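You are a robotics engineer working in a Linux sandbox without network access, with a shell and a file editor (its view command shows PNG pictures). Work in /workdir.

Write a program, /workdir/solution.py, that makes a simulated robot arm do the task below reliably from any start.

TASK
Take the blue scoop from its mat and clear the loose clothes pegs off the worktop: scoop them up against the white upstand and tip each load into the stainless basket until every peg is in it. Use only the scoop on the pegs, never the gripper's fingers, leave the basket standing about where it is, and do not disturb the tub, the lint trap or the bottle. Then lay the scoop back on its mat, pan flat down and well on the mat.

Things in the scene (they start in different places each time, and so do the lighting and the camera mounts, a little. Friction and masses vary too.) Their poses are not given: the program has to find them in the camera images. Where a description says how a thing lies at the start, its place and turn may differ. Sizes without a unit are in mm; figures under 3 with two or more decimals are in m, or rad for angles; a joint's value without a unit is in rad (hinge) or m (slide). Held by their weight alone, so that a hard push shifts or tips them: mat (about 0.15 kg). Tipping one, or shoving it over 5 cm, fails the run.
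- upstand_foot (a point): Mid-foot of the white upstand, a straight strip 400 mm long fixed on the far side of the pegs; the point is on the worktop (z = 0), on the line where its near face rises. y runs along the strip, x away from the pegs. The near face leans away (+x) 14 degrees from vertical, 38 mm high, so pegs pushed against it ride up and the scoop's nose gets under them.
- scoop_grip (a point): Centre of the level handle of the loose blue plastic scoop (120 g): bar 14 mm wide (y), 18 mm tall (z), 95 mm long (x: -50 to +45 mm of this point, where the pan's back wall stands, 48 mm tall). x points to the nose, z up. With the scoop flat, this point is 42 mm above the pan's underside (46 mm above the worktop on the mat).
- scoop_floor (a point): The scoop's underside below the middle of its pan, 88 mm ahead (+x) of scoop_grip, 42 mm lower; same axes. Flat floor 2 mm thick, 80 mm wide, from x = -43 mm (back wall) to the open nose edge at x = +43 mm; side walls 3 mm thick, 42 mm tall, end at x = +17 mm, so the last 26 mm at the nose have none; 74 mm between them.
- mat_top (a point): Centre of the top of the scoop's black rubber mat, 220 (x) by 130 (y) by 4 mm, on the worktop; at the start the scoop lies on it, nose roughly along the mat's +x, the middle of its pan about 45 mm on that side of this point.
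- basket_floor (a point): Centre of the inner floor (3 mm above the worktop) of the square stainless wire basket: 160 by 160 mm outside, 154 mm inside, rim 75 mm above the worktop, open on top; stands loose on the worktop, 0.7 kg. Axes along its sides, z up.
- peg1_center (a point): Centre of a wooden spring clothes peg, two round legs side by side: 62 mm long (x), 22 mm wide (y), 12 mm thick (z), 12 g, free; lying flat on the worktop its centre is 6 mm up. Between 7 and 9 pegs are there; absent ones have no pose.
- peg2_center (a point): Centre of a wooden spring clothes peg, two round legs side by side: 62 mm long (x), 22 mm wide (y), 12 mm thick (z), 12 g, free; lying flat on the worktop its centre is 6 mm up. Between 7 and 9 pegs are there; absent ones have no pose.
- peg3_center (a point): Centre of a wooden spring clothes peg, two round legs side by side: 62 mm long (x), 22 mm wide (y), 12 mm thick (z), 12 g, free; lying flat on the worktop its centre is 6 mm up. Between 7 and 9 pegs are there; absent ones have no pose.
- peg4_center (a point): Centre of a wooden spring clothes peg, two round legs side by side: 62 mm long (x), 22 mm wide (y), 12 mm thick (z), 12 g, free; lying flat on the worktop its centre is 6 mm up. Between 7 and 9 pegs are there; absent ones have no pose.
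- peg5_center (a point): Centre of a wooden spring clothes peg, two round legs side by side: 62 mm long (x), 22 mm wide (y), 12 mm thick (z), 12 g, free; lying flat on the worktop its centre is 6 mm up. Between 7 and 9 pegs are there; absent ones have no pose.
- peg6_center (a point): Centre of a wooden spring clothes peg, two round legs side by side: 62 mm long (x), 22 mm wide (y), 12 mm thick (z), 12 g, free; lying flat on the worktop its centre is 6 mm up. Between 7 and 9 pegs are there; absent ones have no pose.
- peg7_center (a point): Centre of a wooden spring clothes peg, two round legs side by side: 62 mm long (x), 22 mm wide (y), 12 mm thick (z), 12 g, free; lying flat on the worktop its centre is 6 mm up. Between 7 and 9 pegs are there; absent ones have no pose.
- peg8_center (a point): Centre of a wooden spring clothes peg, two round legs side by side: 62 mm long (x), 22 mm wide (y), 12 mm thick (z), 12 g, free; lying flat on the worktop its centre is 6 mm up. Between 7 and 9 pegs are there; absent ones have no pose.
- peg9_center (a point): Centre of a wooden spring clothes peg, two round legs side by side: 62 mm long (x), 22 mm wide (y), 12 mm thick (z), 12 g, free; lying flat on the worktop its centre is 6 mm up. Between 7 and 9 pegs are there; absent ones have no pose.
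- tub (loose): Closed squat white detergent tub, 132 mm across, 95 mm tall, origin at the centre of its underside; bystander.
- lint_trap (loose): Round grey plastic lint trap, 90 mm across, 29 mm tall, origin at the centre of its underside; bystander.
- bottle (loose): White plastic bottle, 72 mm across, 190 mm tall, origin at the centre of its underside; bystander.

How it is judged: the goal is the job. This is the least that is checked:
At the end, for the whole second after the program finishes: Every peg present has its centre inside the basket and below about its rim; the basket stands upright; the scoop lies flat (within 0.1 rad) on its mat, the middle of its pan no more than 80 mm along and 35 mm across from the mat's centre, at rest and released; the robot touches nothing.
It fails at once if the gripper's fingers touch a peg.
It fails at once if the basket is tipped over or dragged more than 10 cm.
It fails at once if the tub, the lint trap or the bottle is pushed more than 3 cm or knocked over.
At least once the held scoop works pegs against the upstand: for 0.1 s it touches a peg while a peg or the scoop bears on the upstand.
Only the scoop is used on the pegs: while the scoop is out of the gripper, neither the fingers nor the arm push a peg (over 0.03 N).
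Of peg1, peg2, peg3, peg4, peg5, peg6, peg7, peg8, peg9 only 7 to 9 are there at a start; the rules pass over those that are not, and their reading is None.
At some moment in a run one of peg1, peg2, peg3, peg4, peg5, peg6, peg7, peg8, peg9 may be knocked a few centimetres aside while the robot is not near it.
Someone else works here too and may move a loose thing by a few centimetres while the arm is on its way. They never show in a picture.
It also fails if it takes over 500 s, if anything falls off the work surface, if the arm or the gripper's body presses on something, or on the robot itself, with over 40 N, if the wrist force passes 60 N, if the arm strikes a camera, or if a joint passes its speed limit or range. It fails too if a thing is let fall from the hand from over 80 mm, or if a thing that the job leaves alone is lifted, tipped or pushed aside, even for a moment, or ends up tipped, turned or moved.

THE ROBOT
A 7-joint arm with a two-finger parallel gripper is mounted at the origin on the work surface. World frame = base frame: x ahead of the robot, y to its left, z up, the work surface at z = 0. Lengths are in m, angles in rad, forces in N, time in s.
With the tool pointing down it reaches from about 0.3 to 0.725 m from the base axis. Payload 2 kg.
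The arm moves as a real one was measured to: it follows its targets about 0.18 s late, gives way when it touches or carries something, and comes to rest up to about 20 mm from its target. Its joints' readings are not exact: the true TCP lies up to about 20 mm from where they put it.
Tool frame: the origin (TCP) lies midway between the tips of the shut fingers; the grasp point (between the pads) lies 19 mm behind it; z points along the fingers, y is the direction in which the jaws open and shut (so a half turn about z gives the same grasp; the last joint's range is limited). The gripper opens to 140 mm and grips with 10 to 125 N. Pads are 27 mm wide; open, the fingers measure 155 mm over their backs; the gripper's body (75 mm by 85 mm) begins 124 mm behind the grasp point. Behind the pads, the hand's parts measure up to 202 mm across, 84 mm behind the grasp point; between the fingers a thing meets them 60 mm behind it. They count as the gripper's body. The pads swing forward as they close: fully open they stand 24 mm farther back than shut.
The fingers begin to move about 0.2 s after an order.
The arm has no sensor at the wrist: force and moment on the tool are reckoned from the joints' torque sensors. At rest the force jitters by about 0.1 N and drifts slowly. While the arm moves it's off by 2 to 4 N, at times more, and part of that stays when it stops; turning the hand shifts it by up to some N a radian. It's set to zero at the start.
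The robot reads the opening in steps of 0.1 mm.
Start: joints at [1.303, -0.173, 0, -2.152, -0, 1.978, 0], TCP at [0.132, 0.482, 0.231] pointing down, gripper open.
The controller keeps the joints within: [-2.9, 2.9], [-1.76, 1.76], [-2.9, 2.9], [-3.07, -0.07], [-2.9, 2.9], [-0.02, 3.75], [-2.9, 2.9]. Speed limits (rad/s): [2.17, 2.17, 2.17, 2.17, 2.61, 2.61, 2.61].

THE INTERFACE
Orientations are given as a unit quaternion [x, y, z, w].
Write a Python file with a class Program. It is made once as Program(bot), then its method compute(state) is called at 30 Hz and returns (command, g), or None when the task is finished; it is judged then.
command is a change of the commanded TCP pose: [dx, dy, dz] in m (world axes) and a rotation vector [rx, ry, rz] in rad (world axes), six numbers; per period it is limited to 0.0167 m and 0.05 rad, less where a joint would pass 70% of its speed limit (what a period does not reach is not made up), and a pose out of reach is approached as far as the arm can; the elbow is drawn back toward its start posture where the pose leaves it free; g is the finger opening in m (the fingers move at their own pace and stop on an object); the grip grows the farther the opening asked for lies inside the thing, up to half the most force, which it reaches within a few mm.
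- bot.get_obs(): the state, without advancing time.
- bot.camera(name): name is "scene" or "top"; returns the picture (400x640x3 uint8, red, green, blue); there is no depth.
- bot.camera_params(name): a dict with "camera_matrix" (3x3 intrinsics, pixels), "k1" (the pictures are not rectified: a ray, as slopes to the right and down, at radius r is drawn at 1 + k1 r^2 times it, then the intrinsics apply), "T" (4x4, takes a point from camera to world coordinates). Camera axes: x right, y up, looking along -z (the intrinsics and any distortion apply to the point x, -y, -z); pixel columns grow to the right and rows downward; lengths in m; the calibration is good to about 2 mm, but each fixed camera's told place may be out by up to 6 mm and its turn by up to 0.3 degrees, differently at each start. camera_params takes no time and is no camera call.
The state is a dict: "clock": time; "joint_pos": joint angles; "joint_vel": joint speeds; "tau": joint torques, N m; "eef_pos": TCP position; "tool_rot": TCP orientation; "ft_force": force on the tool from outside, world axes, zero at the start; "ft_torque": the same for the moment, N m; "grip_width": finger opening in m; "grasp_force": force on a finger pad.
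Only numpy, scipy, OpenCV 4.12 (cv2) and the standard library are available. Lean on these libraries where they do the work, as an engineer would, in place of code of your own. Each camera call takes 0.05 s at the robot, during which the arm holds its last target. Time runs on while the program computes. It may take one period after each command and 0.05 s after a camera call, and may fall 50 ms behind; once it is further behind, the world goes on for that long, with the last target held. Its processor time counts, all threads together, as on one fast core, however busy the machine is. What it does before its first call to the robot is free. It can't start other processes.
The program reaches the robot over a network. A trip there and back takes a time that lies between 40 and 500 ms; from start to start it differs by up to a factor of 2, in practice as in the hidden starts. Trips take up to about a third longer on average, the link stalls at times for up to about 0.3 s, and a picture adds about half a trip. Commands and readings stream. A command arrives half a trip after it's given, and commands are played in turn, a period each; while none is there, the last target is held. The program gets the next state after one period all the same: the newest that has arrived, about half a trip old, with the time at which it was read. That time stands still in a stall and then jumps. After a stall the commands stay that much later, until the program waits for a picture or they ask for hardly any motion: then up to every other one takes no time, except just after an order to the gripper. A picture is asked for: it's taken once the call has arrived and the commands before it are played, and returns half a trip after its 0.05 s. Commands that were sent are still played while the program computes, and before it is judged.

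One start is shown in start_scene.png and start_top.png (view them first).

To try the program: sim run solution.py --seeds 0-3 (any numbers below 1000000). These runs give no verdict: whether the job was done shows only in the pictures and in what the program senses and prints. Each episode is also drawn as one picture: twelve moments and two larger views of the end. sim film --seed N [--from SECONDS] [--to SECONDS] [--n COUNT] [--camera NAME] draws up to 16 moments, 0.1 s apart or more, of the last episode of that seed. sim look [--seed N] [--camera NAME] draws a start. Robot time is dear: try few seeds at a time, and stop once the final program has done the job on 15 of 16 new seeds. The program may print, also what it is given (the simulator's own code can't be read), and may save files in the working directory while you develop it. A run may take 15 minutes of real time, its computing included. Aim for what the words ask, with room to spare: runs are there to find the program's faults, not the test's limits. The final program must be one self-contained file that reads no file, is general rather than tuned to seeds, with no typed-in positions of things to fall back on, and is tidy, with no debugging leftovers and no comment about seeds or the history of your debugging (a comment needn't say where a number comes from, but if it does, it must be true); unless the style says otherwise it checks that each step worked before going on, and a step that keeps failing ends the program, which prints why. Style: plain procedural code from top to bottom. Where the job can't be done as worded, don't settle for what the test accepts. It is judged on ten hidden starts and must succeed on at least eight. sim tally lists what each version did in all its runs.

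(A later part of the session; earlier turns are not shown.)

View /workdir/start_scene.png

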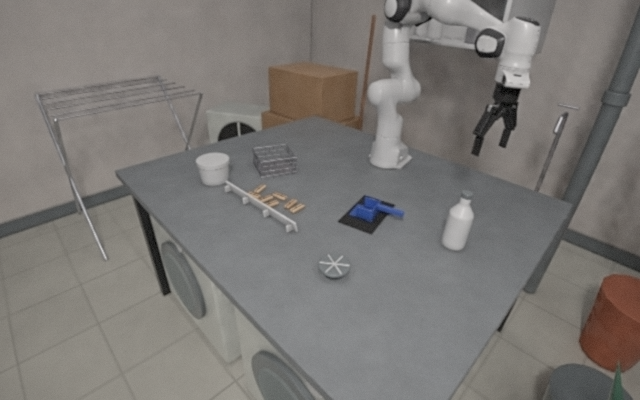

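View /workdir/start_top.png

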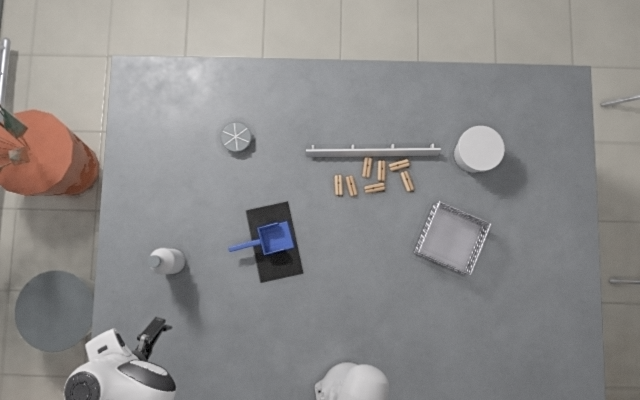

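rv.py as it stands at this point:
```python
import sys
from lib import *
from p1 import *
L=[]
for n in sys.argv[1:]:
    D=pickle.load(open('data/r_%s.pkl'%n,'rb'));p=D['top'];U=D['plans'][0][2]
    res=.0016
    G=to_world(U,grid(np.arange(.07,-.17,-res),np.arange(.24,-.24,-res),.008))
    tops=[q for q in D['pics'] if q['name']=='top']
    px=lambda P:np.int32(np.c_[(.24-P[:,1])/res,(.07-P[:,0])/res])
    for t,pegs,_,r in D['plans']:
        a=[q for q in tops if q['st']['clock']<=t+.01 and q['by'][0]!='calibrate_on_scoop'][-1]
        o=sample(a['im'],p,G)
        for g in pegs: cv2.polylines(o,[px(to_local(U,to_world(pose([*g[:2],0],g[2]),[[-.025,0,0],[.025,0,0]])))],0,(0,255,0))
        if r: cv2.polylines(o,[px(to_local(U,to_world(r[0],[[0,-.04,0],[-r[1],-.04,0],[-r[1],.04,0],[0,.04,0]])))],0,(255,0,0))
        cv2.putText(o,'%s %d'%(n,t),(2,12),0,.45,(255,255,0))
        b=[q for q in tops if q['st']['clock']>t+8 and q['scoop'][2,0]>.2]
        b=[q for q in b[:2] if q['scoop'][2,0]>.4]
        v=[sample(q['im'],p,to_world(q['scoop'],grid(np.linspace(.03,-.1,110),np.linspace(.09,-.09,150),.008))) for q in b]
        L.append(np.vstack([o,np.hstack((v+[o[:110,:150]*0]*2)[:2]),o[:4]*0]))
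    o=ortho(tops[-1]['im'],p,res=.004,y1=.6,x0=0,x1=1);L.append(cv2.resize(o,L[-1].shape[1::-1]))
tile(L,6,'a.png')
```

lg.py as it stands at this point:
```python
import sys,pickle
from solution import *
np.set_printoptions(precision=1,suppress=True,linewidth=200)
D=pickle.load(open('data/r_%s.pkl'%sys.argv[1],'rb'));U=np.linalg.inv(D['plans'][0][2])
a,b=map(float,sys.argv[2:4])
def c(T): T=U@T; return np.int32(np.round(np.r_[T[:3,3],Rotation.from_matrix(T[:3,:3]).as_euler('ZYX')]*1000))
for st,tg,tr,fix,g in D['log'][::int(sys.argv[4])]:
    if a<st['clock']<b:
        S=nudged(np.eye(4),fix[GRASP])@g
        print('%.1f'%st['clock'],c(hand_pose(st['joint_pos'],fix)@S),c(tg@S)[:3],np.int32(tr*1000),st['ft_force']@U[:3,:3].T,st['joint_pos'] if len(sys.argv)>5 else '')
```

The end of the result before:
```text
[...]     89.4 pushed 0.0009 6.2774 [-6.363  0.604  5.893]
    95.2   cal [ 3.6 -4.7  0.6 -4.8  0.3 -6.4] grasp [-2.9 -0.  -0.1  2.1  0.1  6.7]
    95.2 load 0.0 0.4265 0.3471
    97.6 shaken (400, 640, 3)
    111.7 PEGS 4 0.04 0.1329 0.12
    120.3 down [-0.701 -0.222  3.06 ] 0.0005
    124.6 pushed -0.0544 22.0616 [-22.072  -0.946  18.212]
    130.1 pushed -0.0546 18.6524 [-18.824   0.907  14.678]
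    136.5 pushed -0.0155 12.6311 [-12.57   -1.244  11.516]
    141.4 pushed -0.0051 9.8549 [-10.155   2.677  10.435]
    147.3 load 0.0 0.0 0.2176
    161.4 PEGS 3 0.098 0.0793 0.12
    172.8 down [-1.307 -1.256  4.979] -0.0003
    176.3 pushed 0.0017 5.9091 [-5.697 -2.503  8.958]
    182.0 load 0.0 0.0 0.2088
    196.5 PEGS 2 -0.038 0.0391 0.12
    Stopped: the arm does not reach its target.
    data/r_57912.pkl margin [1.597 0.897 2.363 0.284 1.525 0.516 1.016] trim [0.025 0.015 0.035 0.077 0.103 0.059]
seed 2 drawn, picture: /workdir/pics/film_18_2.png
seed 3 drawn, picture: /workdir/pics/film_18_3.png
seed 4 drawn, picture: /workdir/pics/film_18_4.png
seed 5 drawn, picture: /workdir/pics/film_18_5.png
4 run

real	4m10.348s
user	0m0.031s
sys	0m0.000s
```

```bash
cd /workdir; python3 rv.py 66272 37690 42752 57912; python3 lg.py 57912 186 208 12 j
```

View /workdir/a.png

View /workdir/pics/film_18_2.png

```text
186.0 [ -72  302  123 1051 -291  -16] [-102  357  140] [-13   7  35 -46  50 -12] [ 0.2 -2.   0.5] [ 0.6  0.  -0.3 -2.3  0.4  2.6 -1. ]
186.4 [ -86  332  120 1240 -269    1] [-120  378  140] [-12   7  35 -55  56 -11] [ 1.  -0.3 -1. ] [ 0.6  0.1 -0.2 -2.2  0.4  2.5 -1.2]
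186.8 [-102  358  118 1425 -260   25] [-138  394  140] [-12   6  35 -61  52 -13] [-0.1 -2.1  1.3] [ 0.5  0.2 -0.2 -2.1  0.4  2.3 -1.4]
187.2 [-118  382  120 1612 -272   44] [-154  406  140] [-12   6  35 -65  37  -9] [ 0.1 -2.8 -2. ] [ 0.5  0.3 -0.1 -1.9  0.4  2.2 -1.5]
187.6 [-135  400  121 1807 -284   49] [-164  411  140] [-12   4  35 -73  21   0] [-1.7 -1.4 -0.7] [ 0.5  0.4 -0.  -1.8  0.3  2.1 -1.7]
188.0 [-152  410  121 2002 -284   47] [-164  411  140] [-12   2  35 -77   4   6] [-0.8 -3.7 -0.9] [ 0.4  0.4 -0.  -1.7  0.3  2.  -1.8]
189.2 [-158  410  115 2141 -266   40] [-167  412  139] [-14   2  35 -73 -11   9] [ 1.4 -1.7  0. ] [ 0.4  0.5  0.  -1.6  0.2  2.  -1.9]
189.6 [-159  411  115 2144 -265   39] [-172  415  121] [-16   2  35 -68 -27  13] [ 1.3 -1.7  0.4] [ 0.4  0.5  0.  -1.6  0.2  2.  -1.9]
190.0 [-164  410  104 2181 -192   30] [-168  410   98] [-17   2  35 -58 -36  10] [ 0.8 -1.8 -0. ] [ 0.5  0.5  0.  -1.6  0.2  2.  -1.9]
190.4 [-172  414   79 2196   32   25] [-166  407   90] [-19   1  35 -46 -40   0] [ 0.3 -0.9 -1.6] [ 0.6  0.4  0.  -1.7 -0.1  2.1 -1.6]
190.8 [-172  410   64 2189  167   17] [-166  407   89] [-19   0  35 -36 -42 -10] [-0.3 -1.1 -2. ] [ 0.7  0.4 -0.  -1.7 -0.2  2.1 -1.5]
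191.2 [-169  406   65 2177  174    6] [-164  405   80] [-18   0  35 -33 -45 -17] [ 0.1 -1.  -2.4] [ 0.7  0.4 -0.  -1.7 -0.2  2.1 -1.5]
191.6 [-162  407   59 2166  275  -16] [-161  400   73] [-18   1  35 -29 -41 -19] [-0.4 -1.4 -1.3] [ 0.7  0.4 -0.  -1.8 -0.3  2.1 -1.4]
192.0 [-168  405   52 2165  448  -24] [-161  399   70] [-18   0  35 -19 -25 -23] [-0.3 -1.6 -2.7] [ 0.9  0.4 -0.1 -1.8 -0.5  2.1 -1.2]
192.4 [-173  400   48 2169  588  -13] [-159  397   70] [-17  -1  35 -15 -19 -25] [-0.6 -1.2 -1.8] [ 1.   0.4 -0.1 -1.7 -0.6  2.  -1.1]
192.8 [-169  396   47 2171  680   -4] [-159  396   70] [-14  -1  35 -11 -11 -29] [ 0.3 -0.7 -1.2] [ 1.   0.5 -0.1 -1.7 -0.7  1.9 -1. ]
193.2 [-173  399   43 2183  834    9] [-159  396   70] [-12   0  35 -13 -14 -33] [-2.9  0.2 -3.6] [ 1.2  0.6 -0.2 -1.6 -0.7  1.8 -1. ]
193.6 [-162  399   43 2167  865   -2] [-159  396   70] [-11   0  35 -28 -30 -36] [-1.2 -0.3 -3.7] [ 1.2  0.6 -0.2 -1.5 -0.7  1.7 -1. ]
194.8 [-153  399   44 2156  898  -15] [-159  397   75] [-12   1  35 -35 -34 -37] [-2.2 -0.  -2.8] [ 1.2  0.6 -0.2 -1.5 -0.7  1.7 -1. ]
195.2 [-152  398   45 2152  901  -18] [-161  399   97] [-14   1  35 -51 -42 -38] [-2.4  0.2 -3.1] [ 1.2  0.6 -0.2 -1.5 -0.7  1.7 -1. ]
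195.5 [-150  400   56 2123  830  -18] [-162  401  119] [-17   2  35 -65 -47 -31] [-1.8  1.2 -3.7] [ 1.2  0.6 -0.2 -1.5 -0.7  1.8 -1. ]
196.0 [-145  400   87 2123  631  -10] [-165  406  126] [-19   2  35 -73 -47 -17] [-0.5 -1.5 -2.4] [ 1.1  0.5 -0.2 -1.5 -0.5  1.9 -1.2]
196.4 [-153  401   96 2138  440    3] [-166  407  130] [-22   2  35 -61 -35  -4] [-0.1 -1.5 -0.6] [ 1.   0.4 -0.2 -1.6 -0.4  2.  -1.3]
197.0 [-164  401  103 2157  215   17] [-166  406  130] [-23   4  35 -47 -26   2] [-0.8 -1.3 -1.7] [ 0.8  0.4 -0.2 -1.7 -0.2  2.  -1.5]
197.4 [-168  404  104 2162  206   18] [-151  385  129] [-23   4  35 -40 -29  -2] [-0.5 -0.8 -1.8] [ 0.8  0.4 -0.2 -1.7 -0.2  2.  -1.5]
197.8 [-161  394  104 2077  195   11] [-126  348  128] [-23   4  35 -36 -32  -5] [ 0.3 -0.5 -0.6] [ 0.8  0.3 -0.2 -1.7 -0.2  2.  -1.4]
198.2 [-144  371  104 1873  185   -8] [-101  303  126] [-24   5  35 -37 -32 -15] [ 0.1  1.4 -2.6] [ 0.8  0.3 -0.2 -1.8 -0.2  2.1 -1.3]
198.6 [-117  331  103 1588  175  -28] [-77 248 125] [-24   5  35 -40 -25 -21] [-0.2 -0.7 -1.6] [ 0.7  0.2 -0.2 -1.9 -0.1  2.1 -1.1]
199.0 [ -91  281  103 1293  160  -44] [-57 184 124] [-24   6  35 -41 -10 -32] [ 2.7 -1.9 -0.9] [ 0.7  0.2 -0.2 -1.9 -0.1  2.1 -0.9]
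199.4 [ -70  226  102 1024  147  -50] [-43 114 123] [-24   6  35 -38   5 -38] [ 0.7 -2.5 -0.9] [ 0.6  0.1 -0.2 -2.  -0.1  2.1 -0.7]
199.7 [-55 178 102 813 138 -52] [-37  39 121] [-24   6  35 -33  18 -42] [ 2.4 -0.5  0.2] [ 0.6  0.1 -0.3 -2.  -0.1  2.1 -0.5]
200.2 [-41  90 100 470 126 -52] [-38 -28 108] [-23   6  35 -20  32 -46] [ 2.3 -1.  -0.8] [ 0.5  0.1 -0.3 -2.1 -0.1  2.1 -0.3]
200.6 [-37  20  99 209 115 -56] [-39 -38  38] [-23   5  35  -4  46 -48] [ 2.  -0.8 -2.2] [ 0.4  0.1 -0.3 -2.1 -0.1  2.1 -0.1]
201.0 [-43 -40  80  -4 100 -41] [-39 -38  20] [-22   4  34  12  54 -59] [ 2.3 -1.6  0.1] [ 0.3  0.1 -0.3 -2.2 -0.   2.1 -0. ]
201.4 [-49 -45  11 -39 113 -32] [-39 -38  20] [-19   5  35  25  62 -49] [ 1.4 -2.2 -1.4] [ 0.3  0.2 -0.3 -2.2 -0.   2.3 -0. ]
201.8 [-46 -48   1 -59 112 -18] [-39 -38  20] [-17   7  35  35  65 -33] [ 2.4 -2.8  2.1] [ 0.2  0.2 -0.2 -2.2  0.   2.3 -0. ]
202.1 [-46 -47   1 -57 111 -11] [-39 -38  20] [-16   7  35  38  68 -23] [ 3.1 -2.7 -0.2] [ 0.2  0.2 -0.2 -2.2  0.   2.3 -0. ]
202.6 [-41 -43   1 -35 109   3] [-39 -38  20] [-14   8  35  38  72  -7] [ 1.9 -2.4 -0.4] [ 0.2  0.2 -0.2 -2.2  0.   2.3 -0. ]
203.0 [-38 -40   1 -25 106   8] [-39 -38  20] [-14   8  35  35  77   4] [ 1.  -1.8 -0.3] [ 0.2  0.2 -0.1 -2.2  0.   2.3 -0.1]
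203.4 [-35 -37   1 -12 104  12] [-39 -38  20] [-15   7  35  30  82  12] [ 1.9 -1.9  0.4] [ 0.1  0.2 -0.1 -2.2  0.   2.3 -0.1]
203.8 [-33 -35   1  -4 103  16] [-39 -38  20] [-17   6  35  24  88  16] [ 1.8 -2.   0.5] [ 0.1  0.2 -0.1 -2.2  0.   2.3 -0.1]
204.2 [-33 -33   1   1 106  17] [-39 -38  20] [-19   4  35  16  94  17] [ 2.9 -2.5  0.7] [ 0.1  0.2 -0.1 -2.2  0.   2.3 -0.1]
204.6 [-34 -33   1   9 110  13] [-39 -38  20] [-21   2  35   9  98  16] [ 2.6 -2.1  0.3] [ 0.1  0.2 -0.1 -2.2  0.   2.3 -0.1]
205.0 [-35 -33   0  16 114   9] [-39 -38  20] [-23   1  35   5 101  11] [ 2.9 -1.   0.3] [ 0.1  0.2 -0.1 -2.2  0.   2.3 -0.1]
205.4 [-36 -34   0  21 117   5] [-39 -38  20] [-24   0  35   2 102   4] [ 3.8 -0.6  0.5] [ 0.1  0.2 -0.1 -2.2 -0.   2.3 -0.1]
```

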